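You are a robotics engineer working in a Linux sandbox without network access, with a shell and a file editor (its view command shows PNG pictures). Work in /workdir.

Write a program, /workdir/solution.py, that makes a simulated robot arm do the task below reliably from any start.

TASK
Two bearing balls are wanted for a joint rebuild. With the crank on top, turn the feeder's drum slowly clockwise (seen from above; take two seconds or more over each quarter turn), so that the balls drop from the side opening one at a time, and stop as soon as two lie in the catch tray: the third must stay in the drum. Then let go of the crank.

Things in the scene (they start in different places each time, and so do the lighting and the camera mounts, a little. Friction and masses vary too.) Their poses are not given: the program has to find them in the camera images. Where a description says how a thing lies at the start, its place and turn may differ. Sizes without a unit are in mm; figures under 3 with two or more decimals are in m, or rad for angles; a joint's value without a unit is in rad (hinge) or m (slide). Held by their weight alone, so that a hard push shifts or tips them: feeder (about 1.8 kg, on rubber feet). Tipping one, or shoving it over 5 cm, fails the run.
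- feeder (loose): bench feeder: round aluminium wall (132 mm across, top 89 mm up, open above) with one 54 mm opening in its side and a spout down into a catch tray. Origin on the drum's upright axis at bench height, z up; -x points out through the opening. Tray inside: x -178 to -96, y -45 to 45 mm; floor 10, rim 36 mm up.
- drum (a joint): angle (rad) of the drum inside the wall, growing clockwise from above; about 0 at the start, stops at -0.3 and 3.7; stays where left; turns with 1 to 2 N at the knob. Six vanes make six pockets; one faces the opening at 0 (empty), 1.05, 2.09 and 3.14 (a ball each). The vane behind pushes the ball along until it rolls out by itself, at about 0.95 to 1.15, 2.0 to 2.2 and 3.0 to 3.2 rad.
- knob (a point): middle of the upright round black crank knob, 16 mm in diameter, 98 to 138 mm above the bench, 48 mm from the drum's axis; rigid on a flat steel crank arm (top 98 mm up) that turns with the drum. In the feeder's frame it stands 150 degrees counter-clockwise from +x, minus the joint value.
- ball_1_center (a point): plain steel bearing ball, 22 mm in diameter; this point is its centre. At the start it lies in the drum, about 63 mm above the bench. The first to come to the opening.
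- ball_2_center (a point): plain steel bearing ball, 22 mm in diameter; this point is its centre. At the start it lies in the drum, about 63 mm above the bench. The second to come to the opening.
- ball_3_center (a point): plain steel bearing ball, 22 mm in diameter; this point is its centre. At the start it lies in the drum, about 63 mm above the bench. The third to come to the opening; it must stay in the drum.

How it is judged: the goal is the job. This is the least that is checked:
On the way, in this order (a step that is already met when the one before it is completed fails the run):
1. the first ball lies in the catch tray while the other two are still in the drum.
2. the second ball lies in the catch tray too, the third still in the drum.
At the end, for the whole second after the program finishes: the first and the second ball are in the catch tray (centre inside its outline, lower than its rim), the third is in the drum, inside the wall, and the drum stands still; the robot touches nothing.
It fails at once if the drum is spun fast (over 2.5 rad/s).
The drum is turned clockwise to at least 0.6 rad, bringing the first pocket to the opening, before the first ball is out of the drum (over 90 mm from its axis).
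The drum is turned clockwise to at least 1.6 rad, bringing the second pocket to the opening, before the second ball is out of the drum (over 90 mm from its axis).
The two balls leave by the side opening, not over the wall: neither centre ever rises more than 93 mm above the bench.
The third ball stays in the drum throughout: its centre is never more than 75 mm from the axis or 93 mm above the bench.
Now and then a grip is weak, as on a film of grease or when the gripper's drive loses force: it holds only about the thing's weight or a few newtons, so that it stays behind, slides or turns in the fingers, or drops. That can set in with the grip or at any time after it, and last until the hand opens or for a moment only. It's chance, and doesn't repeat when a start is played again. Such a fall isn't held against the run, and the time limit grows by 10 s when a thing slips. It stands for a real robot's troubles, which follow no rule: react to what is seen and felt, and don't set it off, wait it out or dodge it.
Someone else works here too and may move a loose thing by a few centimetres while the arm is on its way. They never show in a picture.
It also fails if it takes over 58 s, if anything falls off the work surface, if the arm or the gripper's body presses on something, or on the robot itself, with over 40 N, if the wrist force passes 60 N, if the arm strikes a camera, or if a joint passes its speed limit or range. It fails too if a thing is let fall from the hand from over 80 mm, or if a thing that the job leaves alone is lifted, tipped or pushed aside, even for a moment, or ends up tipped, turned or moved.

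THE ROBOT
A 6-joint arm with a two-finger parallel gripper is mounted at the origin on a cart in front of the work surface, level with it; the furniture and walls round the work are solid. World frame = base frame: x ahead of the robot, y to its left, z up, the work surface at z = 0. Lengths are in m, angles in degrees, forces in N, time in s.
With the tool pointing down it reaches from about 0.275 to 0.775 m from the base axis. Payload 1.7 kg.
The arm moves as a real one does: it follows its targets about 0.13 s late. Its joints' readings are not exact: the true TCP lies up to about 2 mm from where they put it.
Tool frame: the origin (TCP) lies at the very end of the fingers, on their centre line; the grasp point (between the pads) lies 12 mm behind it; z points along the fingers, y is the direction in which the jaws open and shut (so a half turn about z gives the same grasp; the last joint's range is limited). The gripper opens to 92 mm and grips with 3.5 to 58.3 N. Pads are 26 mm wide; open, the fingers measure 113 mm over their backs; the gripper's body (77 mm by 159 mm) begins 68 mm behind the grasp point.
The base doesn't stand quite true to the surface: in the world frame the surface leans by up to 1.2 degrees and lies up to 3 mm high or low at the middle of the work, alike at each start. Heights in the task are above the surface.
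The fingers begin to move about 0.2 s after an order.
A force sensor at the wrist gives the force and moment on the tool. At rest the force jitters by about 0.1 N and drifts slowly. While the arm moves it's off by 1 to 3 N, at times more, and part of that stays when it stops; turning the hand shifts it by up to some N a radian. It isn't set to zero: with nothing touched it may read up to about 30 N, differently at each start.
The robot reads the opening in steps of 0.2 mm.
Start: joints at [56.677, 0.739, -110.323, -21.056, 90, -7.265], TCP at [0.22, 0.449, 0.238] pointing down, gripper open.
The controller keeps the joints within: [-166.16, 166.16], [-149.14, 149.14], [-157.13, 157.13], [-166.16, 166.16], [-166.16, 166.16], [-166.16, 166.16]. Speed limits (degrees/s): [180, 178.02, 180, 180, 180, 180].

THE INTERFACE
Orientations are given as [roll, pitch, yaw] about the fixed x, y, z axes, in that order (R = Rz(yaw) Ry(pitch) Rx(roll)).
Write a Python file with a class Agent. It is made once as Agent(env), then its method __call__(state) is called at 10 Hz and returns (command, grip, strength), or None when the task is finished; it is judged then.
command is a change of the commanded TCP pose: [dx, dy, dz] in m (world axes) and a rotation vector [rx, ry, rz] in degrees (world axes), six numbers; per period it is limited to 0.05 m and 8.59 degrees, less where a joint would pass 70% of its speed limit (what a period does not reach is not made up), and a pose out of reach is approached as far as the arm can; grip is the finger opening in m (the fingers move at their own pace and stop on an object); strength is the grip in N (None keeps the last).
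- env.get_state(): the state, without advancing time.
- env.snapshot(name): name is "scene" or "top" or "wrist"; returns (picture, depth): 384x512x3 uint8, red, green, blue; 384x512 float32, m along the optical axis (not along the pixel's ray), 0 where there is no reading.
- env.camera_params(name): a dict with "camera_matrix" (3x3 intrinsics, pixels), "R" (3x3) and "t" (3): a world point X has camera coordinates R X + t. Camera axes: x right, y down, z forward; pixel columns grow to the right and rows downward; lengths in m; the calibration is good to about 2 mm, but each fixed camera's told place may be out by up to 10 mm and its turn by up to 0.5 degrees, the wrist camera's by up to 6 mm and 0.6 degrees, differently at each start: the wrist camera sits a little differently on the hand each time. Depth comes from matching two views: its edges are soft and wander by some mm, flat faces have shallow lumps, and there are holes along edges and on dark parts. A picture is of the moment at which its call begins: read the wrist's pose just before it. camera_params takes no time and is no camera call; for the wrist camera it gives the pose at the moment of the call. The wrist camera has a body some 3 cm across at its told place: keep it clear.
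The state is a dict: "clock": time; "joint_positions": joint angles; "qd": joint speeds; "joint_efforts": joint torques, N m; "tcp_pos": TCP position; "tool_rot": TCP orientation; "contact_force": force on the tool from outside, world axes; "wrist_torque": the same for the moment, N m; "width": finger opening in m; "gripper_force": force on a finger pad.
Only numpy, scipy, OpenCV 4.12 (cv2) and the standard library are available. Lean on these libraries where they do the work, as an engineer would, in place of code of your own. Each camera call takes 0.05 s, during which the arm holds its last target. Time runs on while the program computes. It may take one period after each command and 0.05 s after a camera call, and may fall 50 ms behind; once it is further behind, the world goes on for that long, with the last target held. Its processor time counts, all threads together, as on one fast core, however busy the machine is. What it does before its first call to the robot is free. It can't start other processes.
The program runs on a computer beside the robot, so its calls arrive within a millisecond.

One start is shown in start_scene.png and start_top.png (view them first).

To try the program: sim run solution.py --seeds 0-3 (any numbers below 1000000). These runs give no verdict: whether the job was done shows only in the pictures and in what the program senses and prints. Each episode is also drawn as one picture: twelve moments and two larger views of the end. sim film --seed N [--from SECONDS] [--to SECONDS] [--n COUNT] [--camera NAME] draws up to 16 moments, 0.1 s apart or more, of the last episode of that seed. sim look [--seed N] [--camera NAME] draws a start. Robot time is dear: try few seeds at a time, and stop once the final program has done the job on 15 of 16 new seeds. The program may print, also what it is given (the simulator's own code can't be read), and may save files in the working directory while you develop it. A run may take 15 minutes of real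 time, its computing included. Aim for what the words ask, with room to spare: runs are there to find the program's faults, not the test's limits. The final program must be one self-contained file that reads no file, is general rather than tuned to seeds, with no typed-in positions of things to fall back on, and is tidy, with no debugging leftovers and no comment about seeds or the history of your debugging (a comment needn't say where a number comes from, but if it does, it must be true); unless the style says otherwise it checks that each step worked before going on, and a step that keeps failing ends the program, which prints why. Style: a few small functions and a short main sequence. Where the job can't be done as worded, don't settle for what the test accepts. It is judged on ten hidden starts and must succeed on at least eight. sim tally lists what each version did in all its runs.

View /workdir/start_scene.png

View /workdir/start_top.png

```bash
cd /workdir; ls -la; sim --help; sim run --help; sim look --help; sim film --help; python3 -c "import scipy, numpy; print(scipy.__version__, numpy.__version__)"; nproc
```

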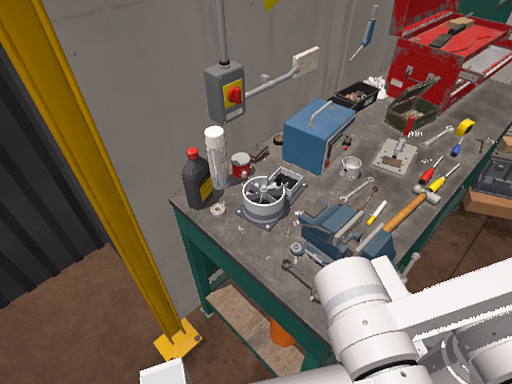

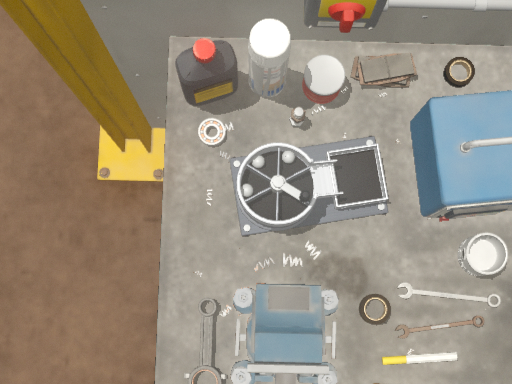

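```text
total 616
drwxr-xr-x  3 agent agent   4096 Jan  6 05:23 .
drwxr-xr-x 23 root  root    4096 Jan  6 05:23 ..
drwxr-xr-x  2 agent agent   4096 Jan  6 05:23 pics
-rw-r--r--  1 agent agent 325242 Jan  1  1970 start_scene.png
-rw-r--r--  1 agent agent 290780 Jan  1  1970 start_top.png
usage: sim [-h] {run,look,film,tally} ...

positional arguments:
  {run,look,film,tally}

options:
  -h, --help            show this help message and exit
usage: sim run [-h] [--seeds SEEDS] [--film] program

positional arguments:
  program

options:
  -h, --help     show this help message and exit
  --seeds SEEDS
  --film
usage: sim look [-h] [--seed SEED] [--camera CAMERA]

options:
  -h, --help       show this help message and exit
  --seed SEED
  --camera CAMERA
usage: sim film [-h] [--seed SEED] [--from START] [--to STOP] [--n N]
                [--camera CAMERA]

options:
  -h, --help       show this help message and exit
  --seed SEED
  --from START
  --to STOP
  --n N
  --camera CAMERA
1.16.1 2.3.5
4
```

```bash
cd /workdir; mkdir -p data; cat > cap.py <<'E'
import numpy as np, pickle, time, os
class Agent:
    def __init__(s, env):
        s.env=env
    def __call__(s, st):
        d={'st':st}
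        for n in ['top','scene','wrist']:
            d[n]=(s.env.camera_params(n),)+tuple(s.env.snapshot(n))
        i=len(os.listdir('data'))
        pickle.dump(d,open(f'data/s{i}.pkl','wb'))
        print(i,st)
        for n in ['top','scene','wrist']:
            c=d[n][0]; R=np.array(c['R']); print(n,np.array(c['camera_matrix']).ravel(),-R.T@np.array(c['t']),R.round(3).tolist())
        return None
E
sim run cap.py --seeds 0-5; ls data pics
```

```text
seed 0: ran (1.45 s)
  peaks (forces smoothed over 0.04 s; joint_speed as a share of its limit): {'wrist_N': 0.01, 'joint_speed': 0.0}
  printed:
    1 {'clock': 0.0, 'joint_positions': array([  56.67668483,    0.76104214, -110.35164706,  -21.03908663,
             90.00021259,   -7.26653356]), 'qd': array([ 0.03855579, -0.02540254, -0.12840149, -0.08605233, -0.08189285,
            0.00379081]), 'joint_efforts': array([-1.06313105e-01, -1.69688864e+01,  1.31806648e+01, -3.19168995e+00,
           -1.56588230e-03,  3.64027007e-03]), 'tcp_pos': array([0.21948643, 0.44895671, 0.23796529]), 'tool_rot': array([-1.79990479e+02,  7.29845399e-02,  6.39432243e+01]), 'contact_force': array([ 2.42564553,  4.66948577, -7.82186014]), 'wrist_torque': array([ 0.10808663, -0.1404392 , -0.04967327]), 'gripper_force': 0.0, 'width': 0.091956}
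    top [818.27544961   0.         263.64390493   0.         818.27544961
     194.32328471   0.           0.           1.        ] [ 0.45086646 -0.01907799  1.40231109] [[-0.0, -1.0, 0.017], [-0.991, -0.002, -0.131], [0.131, -0.017, -0.991]]
    scene [314.67623245   0.         258.69588285   0.         314.67623245
     194.98368303   0.           0.           1.        ] [0.16272074 0.40738034 0.74571651] [[-0.75, -0.662, -0.0], [-0.471, 0.534, -0.703], [0.465, -0.527, -0.712]]
    wrist [328.75154024   0.         254.06632281   0.         328.75154024
     187.09182889   0.           0.           1.        ] [0.25229062 0.51446554 0.40030574] [[0.899, -0.438, 0.001], [-0.423, -0.867, 0.262], [-0.114, -0.236, -0.965]]
seed 1: ran (1.45 s)
  peaks (forces smoothed over 0.04 s; joint_speed as a share of its limit): {'wrist_N': 0.01, 'joint_speed': 0.0}
  printed:
    2 {'clock': 0.0, 'joint_positions': array([  56.67734833,    0.76165021, -110.35257237,  -21.03974708,
             90.00040002,   -7.26477856]), 'qd': array([-0.02119316,  0.01671631, -0.11565807, -0.05368861,  0.08436984,
            0.07918027]), 'joint_efforts': array([-1.04337110e-01, -1.69808352e+01,  1.31851748e+01, -3.19033673e+00,
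            8.50335267e-03,  8.48091943e-03]), 'tcp_pos': array([0.21947892, 0.44895707, 0.23795439]), 'tool_rot': array([-1.79990185e+02,  7.38270604e-02,  6.39421330e+01]), 'contact_force': array([ 0.69740682, -4.44628447, -2.01683016]), 'wrist_torque': array([-0.04149818,  0.02326689, -0.05644757]), 'gripper_force': 0.0, 'width': 0.091956}
    top [818.27544961   0.         263.64390493   0.         818.27544961
     194.32328471   0.           0.           1.        ] [ 0.44560186 -0.02837308  1.39485594] [[-0.019, -1.0, 0.017], [-0.994, 0.017, -0.108], [0.107, -0.019, -0.994]]
    scene [314.67623245   0.         258.69588285   0.         314.67623245
     194.98368303   0.           0.           1.        ] [0.18060469 0.42691206 0.74403703] [[-0.708, -0.706, 0.013], [-0.507, 0.496, -0.705], [0.491, -0.506, -0.709]]
    wrist [328.75154024   0.         254.06632281   0.         328.75154024
     187.09182889   0.           0.           1.        ] [0.25229421 0.51446323 0.40030152] [[0.899, -0.438, 0.001], [-0.423, -0.867, 0.262], [-0.114, -0.236, -0.965]]
seed 2: ran (1.45 s)
  peaks (forces smoothed over 0.04 s; joint_speed as a share of its limit): {'wrist_N': 0.01, 'joint_speed': 0.0}
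  printed:
    3 {'clock': 0.0, 'joint_positions': array([  56.67824141,    0.76167292, -110.35214564,  -21.03914851,
             89.99967815,   -7.26424625]), 'qd': array([-0.03196778, -0.03722869,  0.01306793, -0.01891863,  0.04250415,
           -0.05974095]), 'joint_efforts': array([-1.06280371e-01, -1.69888674e+01,  1.31803087e+01, -3.19187160e+00,
           -7.39063030e-04, -6.56835157e-03]), 'tcp_pos': array([0.21947437, 0.44895908, 0.23795577]), 'tool_rot': array([-1.79990878e+02,  7.41114121e-02,  6.39424938e+01]), 'contact_force': array([-0.18129313, -1.69864611, -6.71110579]), 'wrist_torque': array([ 0.06776118,  0.087077  , -0.02297638]), 'gripper_force': 0.0, 'width': 0.091956}
    top [818.27544961   0.         263.64390493   0.         818.27544961
     194.32328471   0.           0.           1.        ] [ 0.43579542 -0.0373038   1.42845715] [[-0.03, -1.0, 0.007], [-0.991, 0.029, -0.13], [0.129, -0.011, -0.992]]
    scene [314.67623245   0.         258.69588285   0.         314.67623245
     194.98368303   0.           0.           1.        ] [0.15683155 0.41037355 0.75037141] [[-0.72, -0.694, 0.018], [-0.504, 0.505, -0.7], [0.477, -0.513, -0.714]]
    wrist [328.75154024   0.         254.06632281   0.         328.75154024
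     187.09182889   0.           0.           1.        ] [0.25230137 0.51446761 0.40029638] [[0.899, -0.438, 0.001], [-0.423, -0.867, 0.262], [-0.114, -0.236, -0.965]]
seed 3: ran (1.45 s)
  peaks (forces smoothed over 0.04 s; joint_speed as a share of its limit): {'wrist_N': 0.01, 'joint_speed': 0.0}
  printed:
    0 {'clock': 0.0, 'joint_positions': array([  56.67759789,    0.76155354, -110.35280834,  -21.03922391,
             90.00129303,   -7.26512816]), 'qd': array([-0.04619686,  0.04465529, -0.03242079, -0.00171944, -0.02691811,
           -0.03945075]), 'joint_efforts': array([-1.13906911e-01, -1.70023622e+01,  1.31782559e+01, -3.18164870e+00,
            3.56084798e-03, -1.31131384e-03]), 'tcp_pos': array([0.21947218, 0.4489571 , 0.23795138]), 'tool_rot': array([-1.79989215e+02,  7.43712114e-02,  6.39427322e+01]), 'contact_force': array([ 2.2024202 , -0.00797407,  0.20740026]), 'wrist_torque': array([-0.00357514, -0.02846613, -0.01071098]), 'gripper_force': 0.0, 'width': 0.091956}
    top [818.27544961   0.         263.64390493   0.         818.27544961
     194.32328471   0.           0.           1.        ] [ 0.45050567 -0.03757201  1.4223507 ] [[-0.012, -1.0, 0.013], [-0.993, 0.011, -0.115], [0.115, -0.015, -0.993]]
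    scene [314.67623245   0.         258.69588285   0.         314.67623245
     194.98368303   0.           0.           1.        ] [0.16774051 0.42301953 0.75459906] [[-0.701, -0.713, 0.036], [-0.526, 0.481, -0.702], [0.483, -0.511, -0.711]]
    wrist [328.75154024   0.         254.06632281   0.         328.75154024
     187.09182889   0.           0.           1.        ] [0.25229338 0.51446552 0.40030315] [[0.899, -0.438, 0.001], [-0.423, -0.867, 0.262], [-0.114, -0.236, -0.965]]
seed 4: ran (1.45 s)
  peaks (forces smoothed over 0.04 s; joint_speed as a share of its limit): {'wrist_N': 0.01, 'joint_speed': 0.0}
  printed:
    5 {'clock': 0.0, 'joint_positions': array([  56.6775047 ,    0.76167815, -110.352333  ,  -21.03869189,
             90.00053843,   -7.26517339]), 'qd': array([-0.01409332,  0.02194529, -0.06645223, -0.0886597 , -0.04972815,
            0.02434345]), 'joint_efforts': array([-1.07869491e-01, -1.69959374e+01,  1.31782151e+01, -3.18825808e+00,
           -8.88814489e-03, -4.99093983e-03]), 'tcp_pos': array([0.21947574, 0.44895568, 0.23795254]), 'tool_rot': array([-1.79989941e+02,  7.46464645e-02,  6.39426843e+01]), 'contact_force': array([-5.48232766, -0.45933281, -1.65786083]), 'wrist_torque': array([ 0.00565028,  0.16836174, -0.05545498]), 'gripper_force': 0.0, 'width': 0.091956}
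    top [818.27544961   0.         263.64390493   0.         818.27544961
     194.32328471   0.           0.           1.        ] [ 0.44854835 -0.03082509  1.38970501] [[-0.035, -0.999, 0.019], [-0.99, 0.032, -0.134], [0.133, -0.024, -0.991]]
    scene [314.67623245   0.         258.69588285   0.         314.67623245
     194.98368303   0.           0.           1.        ] [0.17398455 0.43284056 0.76926807] [[-0.723, -0.69, 0.027], [-0.508, 0.505, -0.698], [0.468, -0.518, -0.716]]
    wrist [328.75154024   0.         254.06632281   0.         328.75154024
     187.09182889   0.           0.           1.        ] [0.25229356 0.51446112 0.40030133] [[0.899, -0.438, 0.001], [-0.423, -0.867, 0.262], [-0.114, -0.236, -0.965]]
seed 5: ran (1.45 s)
  peaks (forces smoothed over 0.04 s; joint_speed as a share of its limit): {'wrist_N': 0.01, 'joint_speed': 0.0}
  printed:
    4 {'clock': 0.0, 'joint_positions': array([  56.67764787,    0.7609746 , -110.35250552,  -21.04023574,
             90.00066447,   -7.2660071 ]), 'qd': array([ 0.01882773,  0.092672  , -0.08399965, -0.12720932,  0.0167797 ,
            0.00243232]), 'joint_efforts': array([-1.06968171e-01, -1.70126380e+01,  1.31690883e+01, -3.18405823e+00,
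           -1.13337907e-02,  4.23767544e-03]), 'tcp_pos': array([0.21947712, 0.44896093, 0.23796251]), 'tool_rot': array([-1.79990077e+02,  7.25721690e-02,  6.39436608e+01]), 'contact_force': array([ 1.07160694, -5.49336811, -1.07300938]), 'wrist_torque': array([-0.33695304, -0.11155322,  0.22819853]), 'gripper_force': 0.0, 'width': 0.091956}
    top [818.27544961   0.         263.64390493   0.         818.27544961
     194.32328471   0.           0.           1.        ] [ 0.42461272 -0.03089085  1.4211923 ] [[-0.022, -1.0, 0.017], [-0.99, 0.02, -0.14], [0.14, -0.02, -0.99]]
    scene [314.67623245   0.         258.69588285   0.         314.67623245
     194.98368303   0.           0.           1.        ] [0.17152385 0.43755834 0.74475311] [[-0.711, -0.703, 0.013], [-0.488, 0.48, -0.729], [0.507, -0.525, -0.684]]
    wrist [328.75154024   0.         254.06632281   0.         328.75154024
     187.09182889   0.           0.           1.        ] [0.25229906 0.51446912 0.40029914] [[0.899, -0.438, 0.001], [-0.423, -0.867, 0.262], [-0.114, -0.236, -0.965]]
6 run
data:
s0.pkl
s1.pkl
s2.pkl
s3.pkl
s4.pkl
s5.pkl

pics:
```

```bash
cd /workdir; cat > v.py <<'E'
import pickle,cv2,numpy as np
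ims=[];ds=[];sc=[]
for i in range(6):
    d=pickle.load(open(f'data/s{i}.pkl','rb'))
    c,im,dp=d['top']
    K=np.array(c['camera_matrix']);R=np.array(c['R']);t=np.array(c['t'])
    v,u=np.mgrid[:384,:512]
    P=(np.stack([(u-K[0,2])/K[0,0]*dp,(v-K[1,2])/K[1,1]*dp,dp],-1)-t)@R
    z=cv2.applyColorMap(np.clip((P[...,2]+.02)/.2*255,0,255).astype(np.uint8),cv2.COLORMAP_TURBO); z[dp==0]=0
    ims.append(im[...,::-1]);ds.append(z);sc.append(d['scene'][1][...,::-1])
f=lambda a:np.vstack([np.hstack(a[:3]),np.hstack(a[3:])])
cv2.imwrite('pics/a.png',f(ims));cv2.imwrite('pics/b.png',f(ds));cv2.imwrite('pics/c.png',f(sc))
E
python3 v.py
```

View /workdir/pics/a.png

View /workdir/pics/b.png

View /workdir/pics/c.png

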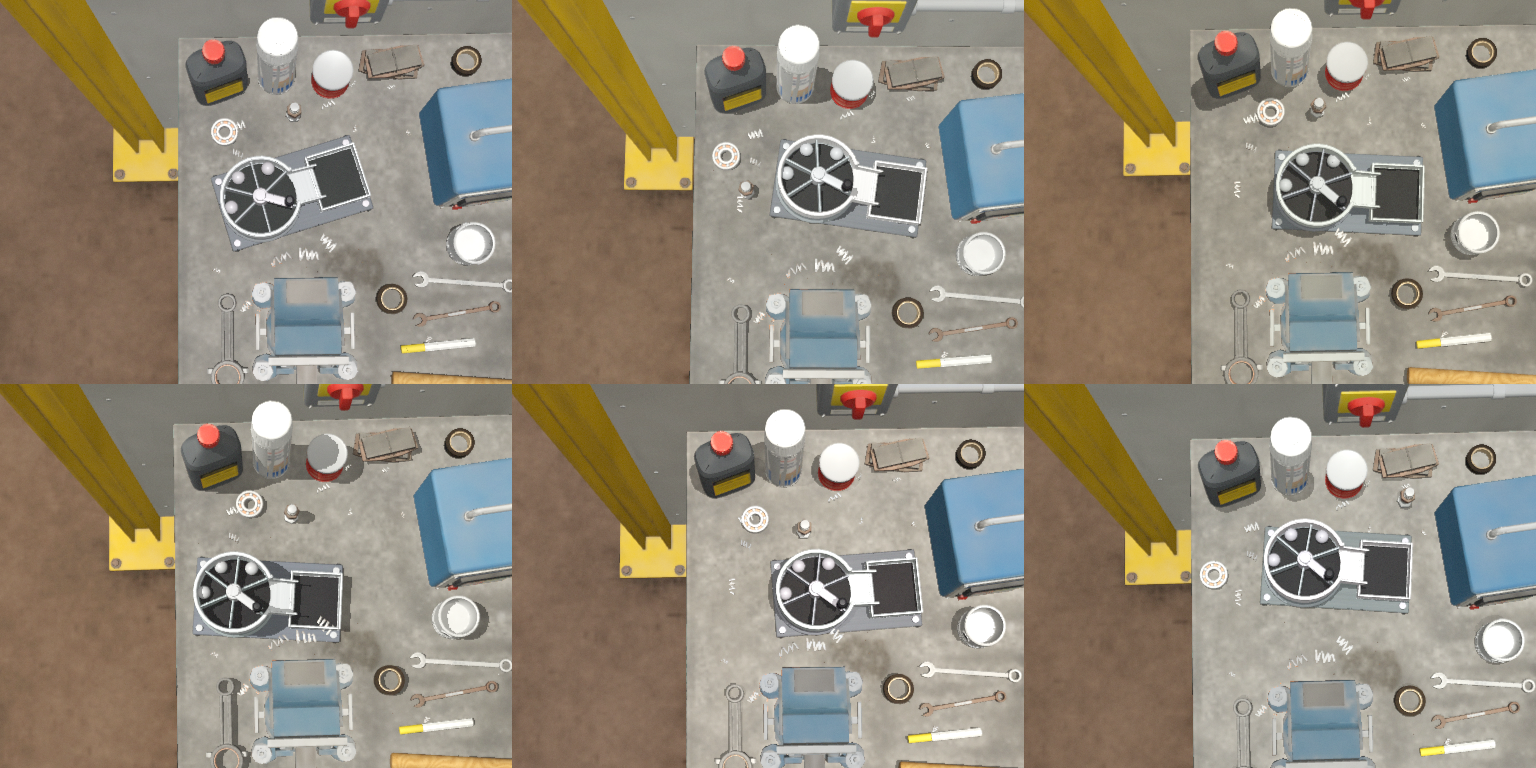

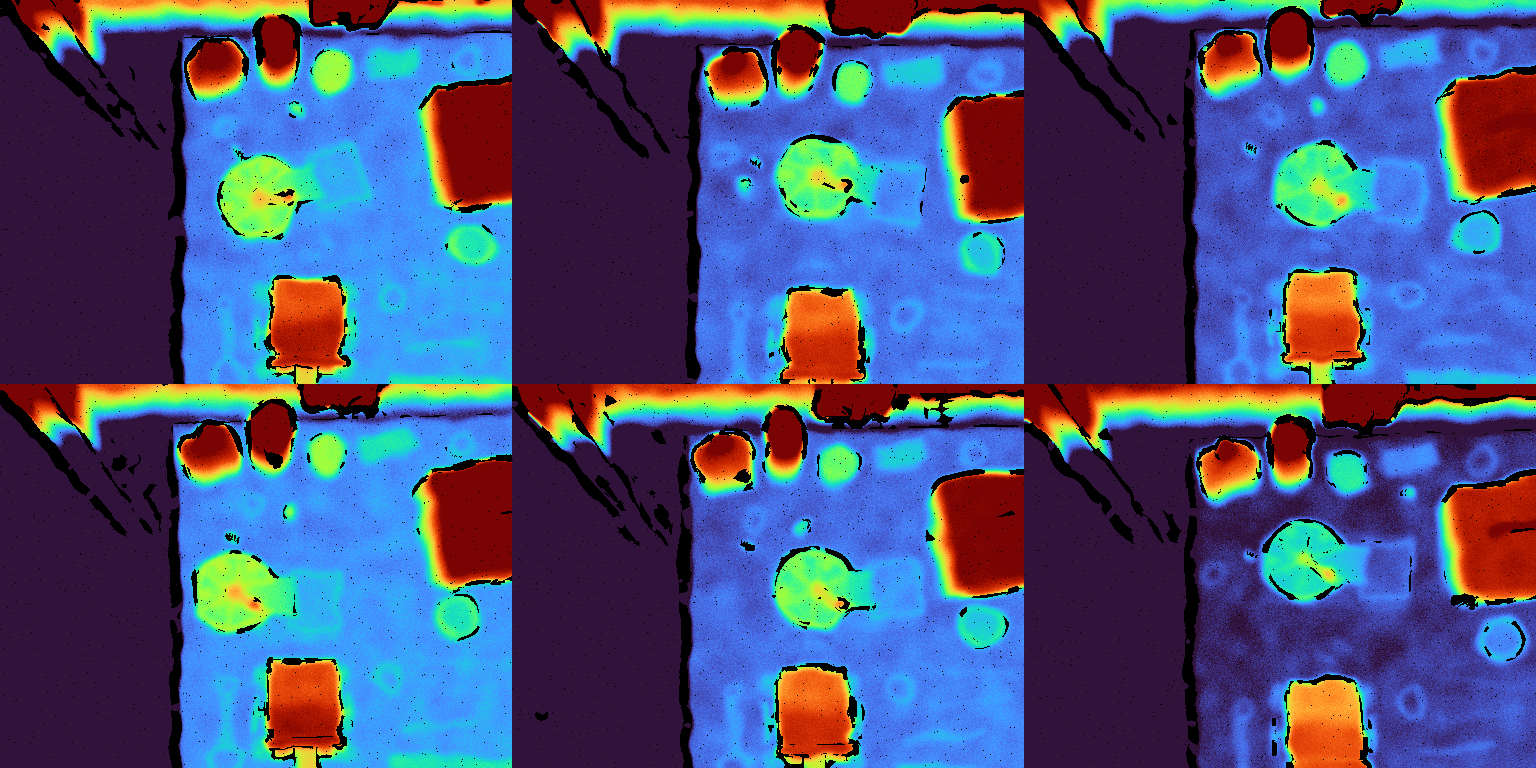

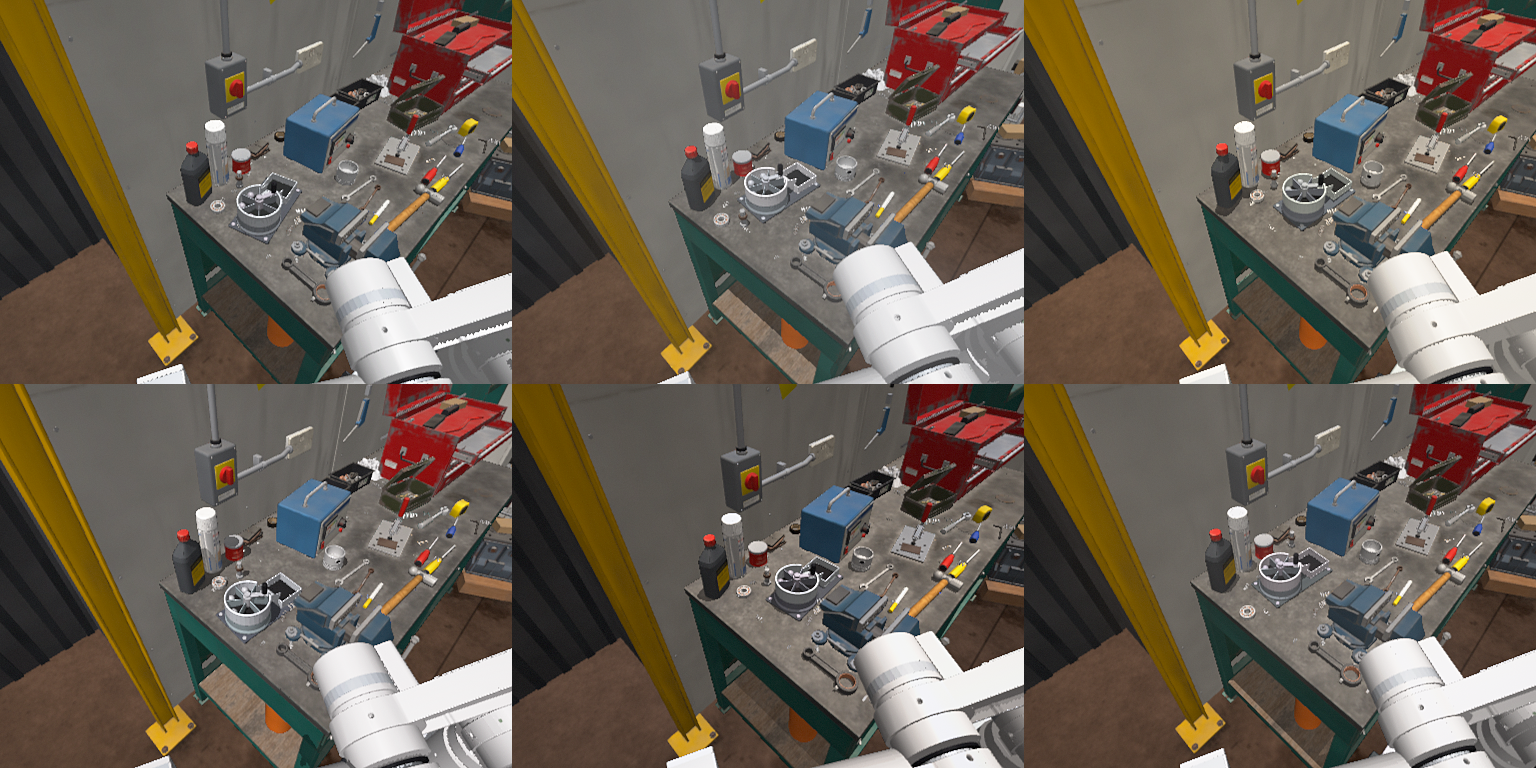

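```bash
cd /workdir; cat > cap2.py <<'E'
import numpy as np, pickle, time, os
from scipy.spatial.transform import Rotation as Rot
class Agent:
    def __init__(s, env):
        s.env=env; st=env.get_state(); s.p=st['tcp_pos'].copy(); s.R=Rot.from_euler('xyz',st['tool_rot'],degrees=True); s.g=s.main(); s.w=.092
    def move(s,p,yaw):
        R=Rot.from_euler('xyz',[180,0,yaw],degrees=True); d=np.array(p)-s.p; r=(R*s.R.inv()).as_rotvec(degrees=True)
        n=int(max(np.linalg.norm(d)/.02,np.linalg.norm(r)/4.5,4))+1
        for k in np.diff((1-np.cos(np.linspace(0,np.pi,n+1)))/2):
            yield np.r_[d*k,r*k],s.w,5
        s.p=np.array(p);s.R=R
        for k in range(6): yield np.zeros(6),s.w,5
    def cap(s):
        d={'st':s.env.get_state()}
        for n in ['wrist','top','scene']:
            d[n]=(s.env.camera_params(n),)+tuple(s.env.snapshot(n))
        print(d['st']['clock'],d['st']['tcp_pos'],d['st']['tool_rot'],d['st']['joint_positions'],d['st']['contact_force'])
        return d
    def main(s):
        L=[s.cap()]
        yield from s.move([.45,.25,.26],60)
        yield from s.move([.585,-.06,.24],60); L.append(s.cap())
        s.w=.05
        yield from s.move([.585,-.06,.18],60); L.append(s.cap())
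        yield from s.move([.56,-.02,.18],0); L.append(s.cap())
        s.w=0.0
        yield from s.move([.585,.02,.18],-65); L.append(s.cap())
        pickle.dump(L,open(f'data/w{int(time.time()*1000)%100000}.pkl','wb'))
    def __call__(s, st):
        return next(s.g,None)
E
sim run cap2.py --seeds 0-1; ls data pics
cat > v2.py <<'E'
import pickle,cv2,numpy as np,glob
for j,f in enumerate(sorted(glob.glob('data/w*.pkl'))):
    L=pickle.load(open(f,'rb'))
    rows=[]
    for d in L[1:]:
        c,im,dp=d['wrist']
        K=np.array(c['camera_matrix']);R=np.array(c['R']);t=np.array(c['t'])
        v,u=np.mgrid[:384,:512]
        P=(np.stack([(u-K[0,2])/K[0,0]*dp,(v-K[1,2])/K[1,1]*dp,dp],-1)-t)@R
        z=cv2.applyColorMap(np.clip((P[...,2]+.02)/.2*255,0,255).astype(np.uint8),cv2.COLORMAP_TURBO); z[dp==0]=0
        rows.append(np.hstack([im[...,::-1],z,d['top'][1][...,::-1]]))
    cv2.imwrite(f'pics/w{j}.png',np.vstack(rows))
E
python3 v2.py
```

View /workdir/pics/w0.png

```text
seed 0: ran (11.75 s)
  peaks (forces smoothed over 0.04 s; joint_speed as a share of its limit): {'wrist_N': 0.96, 'joint_speed': 0.39}
  printed:
    0.0 [0.21948643 0.44895671 0.23796529] [-1.79990479e+02  7.29845399e-02  6.39432243e+01] [  56.67668483    0.76104214 -110.35164706  -21.03908663   90.00021259
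       -7.26653356] [ 2.42564553  4.66948577 -7.82186014]
    4.65 [ 0.58512911 -0.05944137  0.2408531 ] [ 1.79958566e+02 -8.11755269e-02  6.00355528e+01] [-11.99795937  16.07158072 -92.18480693 -18.32084039  90.06443648
     -72.03344659] [ 2.54867698  4.98574263 -7.80793767]
    5.9 [ 0.58519204 -0.05985629  0.1801977 ] [-1.79976621e+02 -5.93963536e-02  5.99974717e+01] [-12.03616164  20.52960839 -98.24648428 -28.77217525  90.06371143
     -72.03364765] [ 2.47293658  4.66659618 -7.72130073]
    8.05 [ 0.56015557 -0.01988525  0.18045894] [-1.79997669e+02 -6.56517986e-02 -1.11456138e-02] [  -8.51620722   15.99392619 -104.42243777  -30.48094907   90.01201474
       -8.50505617] [ 3.42470929  4.07657209 -8.04285996]
    10.3 [0.58512707 0.02016785 0.18061335] [-1.79992496e+02 -8.28393483e-02 -6.50065081e+01] [ -4.20041699  20.03736811 -98.88507117 -28.96939622  89.93134353
      60.80605751] [ 2.87641271  2.61750359 -7.58748506]
seed 1: ran (11.75 s)
  peaks (forces smoothed over 0.04 s; joint_speed as a share of its limit): {'wrist_N': 0.96, 'joint_speed': 0.39}
  printed:
    0.0 [0.21947892 0.44895707 0.23795439] [-1.79990185e+02  7.38270604e-02  6.39421330e+01] [  56.67734833    0.76165021 -110.35257237  -21.03974708   90.00040002
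       -7.26477856] [ 0.69740682 -4.44628447 -2.01683016]
    4.65 [ 0.58514161 -0.0594326   0.24086615] [ 1.79958799e+02 -8.57084309e-02  6.00360350e+01] [-11.99854404  16.071964   -92.18259003 -18.32018191  90.06882149
     -72.03450883] [ 0.6336304  -4.4857535  -1.90641126]
    5.9 [ 0.58520821 -0.05983365  0.18021574] [-1.79976501e+02 -6.59305187e-02  5.99976999e+01] [-12.03605747  20.52920948 -98.24466795 -28.77186138  90.06996393
     -72.03377209] [ 0.64245439 -4.40738514 -1.8939742 ]
    8.05 [ 0.56015997 -0.01990381  0.18047379] [ 1.79998622e+02 -6.64882111e-02 -8.59406810e-03] [  -8.51660351   15.99318091 -104.42129138  -30.48043273   90.0084736
       -8.50800376] [ 0.03804402 -4.4298117  -2.0067083 ]
    10.3 [0.58513336 0.02016942 0.18062192] [-1.79993191e+02 -8.35199731e-02 -6.50029335e+01] [ -4.19985912  20.03778328 -98.88250754 -28.96697712  89.93041306
      60.80304106] [-0.50827859 -3.90287111 -1.93055605]
seed 0 drawn, picture: /workdir/pics/film_8_0.png
seed 1 drawn, picture: /workdir/pics/film_8_1.png
2 run
data:
s0.pkl
s1.pkl
s2.pkl
s3.pkl
s4.pkl
s5.pkl
w10737.pkl
w10978.pkl

pics:
a.png
b.png
c.png
film_8_0.png
film_8_1.png
```

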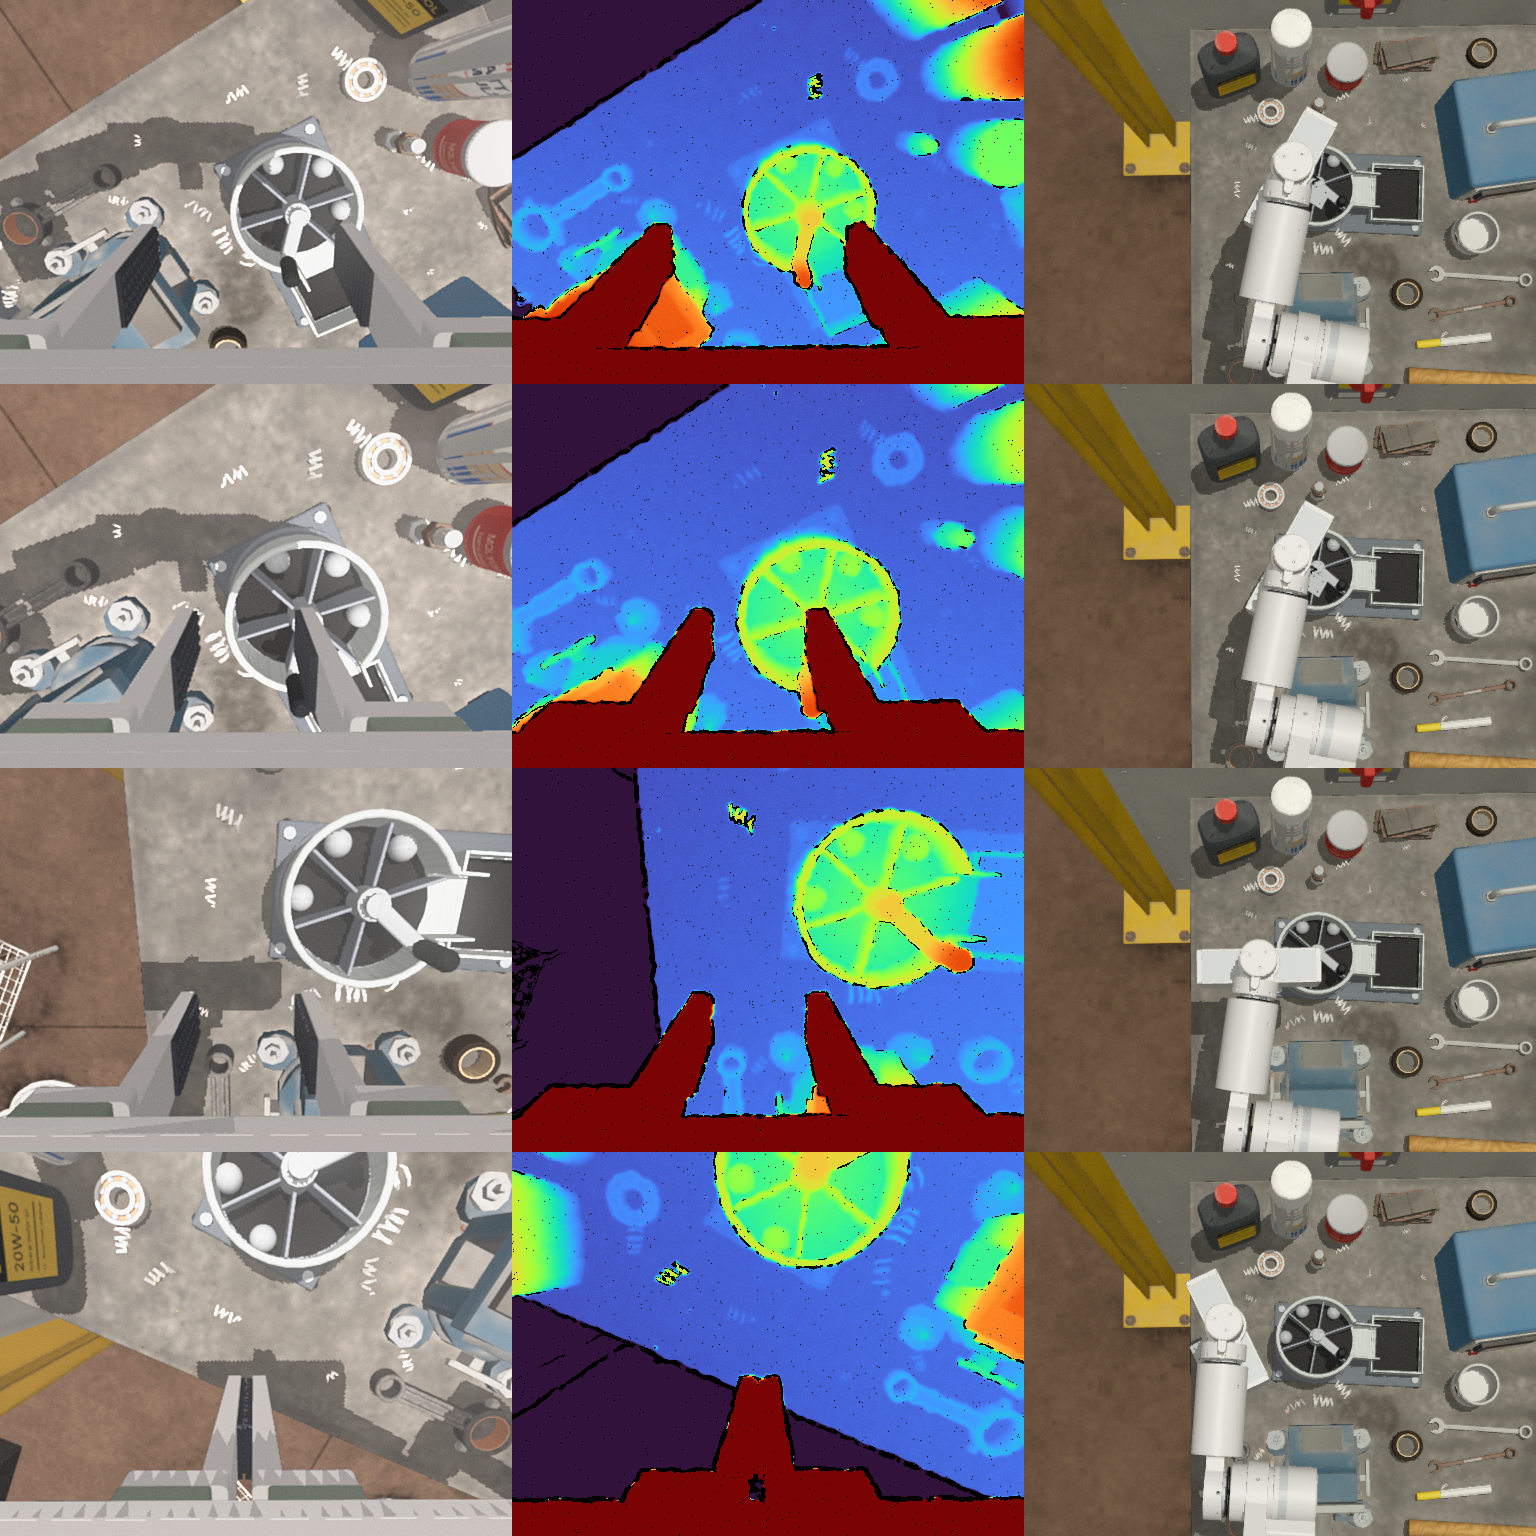

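```bash
cd /workdir; cat > v3.py <<'E'
import pickle,cv2,numpy as np,glob
from scipy.optimize import least_squares
from scipy.spatial.transform import Rotation as Rot
def cloud(c,dp):
    K=np.array(c['camera_matrix']);R=np.array(c['R']);t=np.array(c['t'])
    v,u=np.nonzero(dp);z=dp[v,u]
    return (np.stack([(u-K[0,2])/K[0,0]*z,(v-K[1,2])/K[1,1]*z,z],-1)-t)@R
out=[]
for j,f in enumerate(sorted(glob.glob('data/w*.pkl'))):
    L=pickle.load(open(f,'rb')); row=[]
    for d in L[1:]:
        P=cloud(d['wrist'][0],d['wrist'][2])
        B=P[(abs(P[:,2])<.02)][::10]
        pl=least_squares(lambda a:a[0]+a[1]*(B[:,0]-.63)+a[2]*(B[:,1]+.1)-B[:,2],[0,0,0],loss='cauchy',f_scale=.001).x
        h=P[:,2]-(pl[0]+pl[1]*(P[:,0]-.63)+pl[2]*(P[:,1]+.1))
        print(j,pl[0].round(4),np.degrees(pl[1:]).round(2), 'vice',np.percentile(h[(P[:,0]<.52)&(h<.175)],99.5).round(3))
        m=(h>.06)&(h<.15)
        o=np.argsort(h[m]);Q=P[m][o];hh=h[m][o]
        img=np.zeros((400,400),np.uint8)
        r=((.74-Q[:,0])*2000).astype(int);c=((0.01-Q[:,1])*2000).astype(int);k=(r>=0)&(r<400)&(c>=0)&(c<400)
        img[r[k],c[k]]=((hh[k]-.06)/.09*254+1).astype(np.uint8)
        img=cv2.dilate(img,np.ones((2,2)))
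        z=cv2.applyColorMap(img,cv2.COLORMAP_TURBO);z[img==0]=0;row.append(z)
    out.append(np.hstack(row))
cv2.imwrite('pics/a.png',np.vstack(out))
E
python3 v3.py
```

View /workdir/pics/a.png

View /workdir/pics/film_8_0.png

```text
0 0.0035 [-0.93 -1.28] vice 0.14
0 0.0038 [-0.94 -1.28] vice 0.125
0 0.0037 [-0.97 -1.09] vice 0.116
0 0.004 [-0.78 -0.97] vice 0.131
1 0.0077 [-1.2  -1.07] vice 0.146
1 0.0074 [-1.2  -1.07] vice 0.134
1 0.0071 [-0.9  -0.74] vice 0.123
1 0.0078 [-0.43 -0.84] vice 0.125
```

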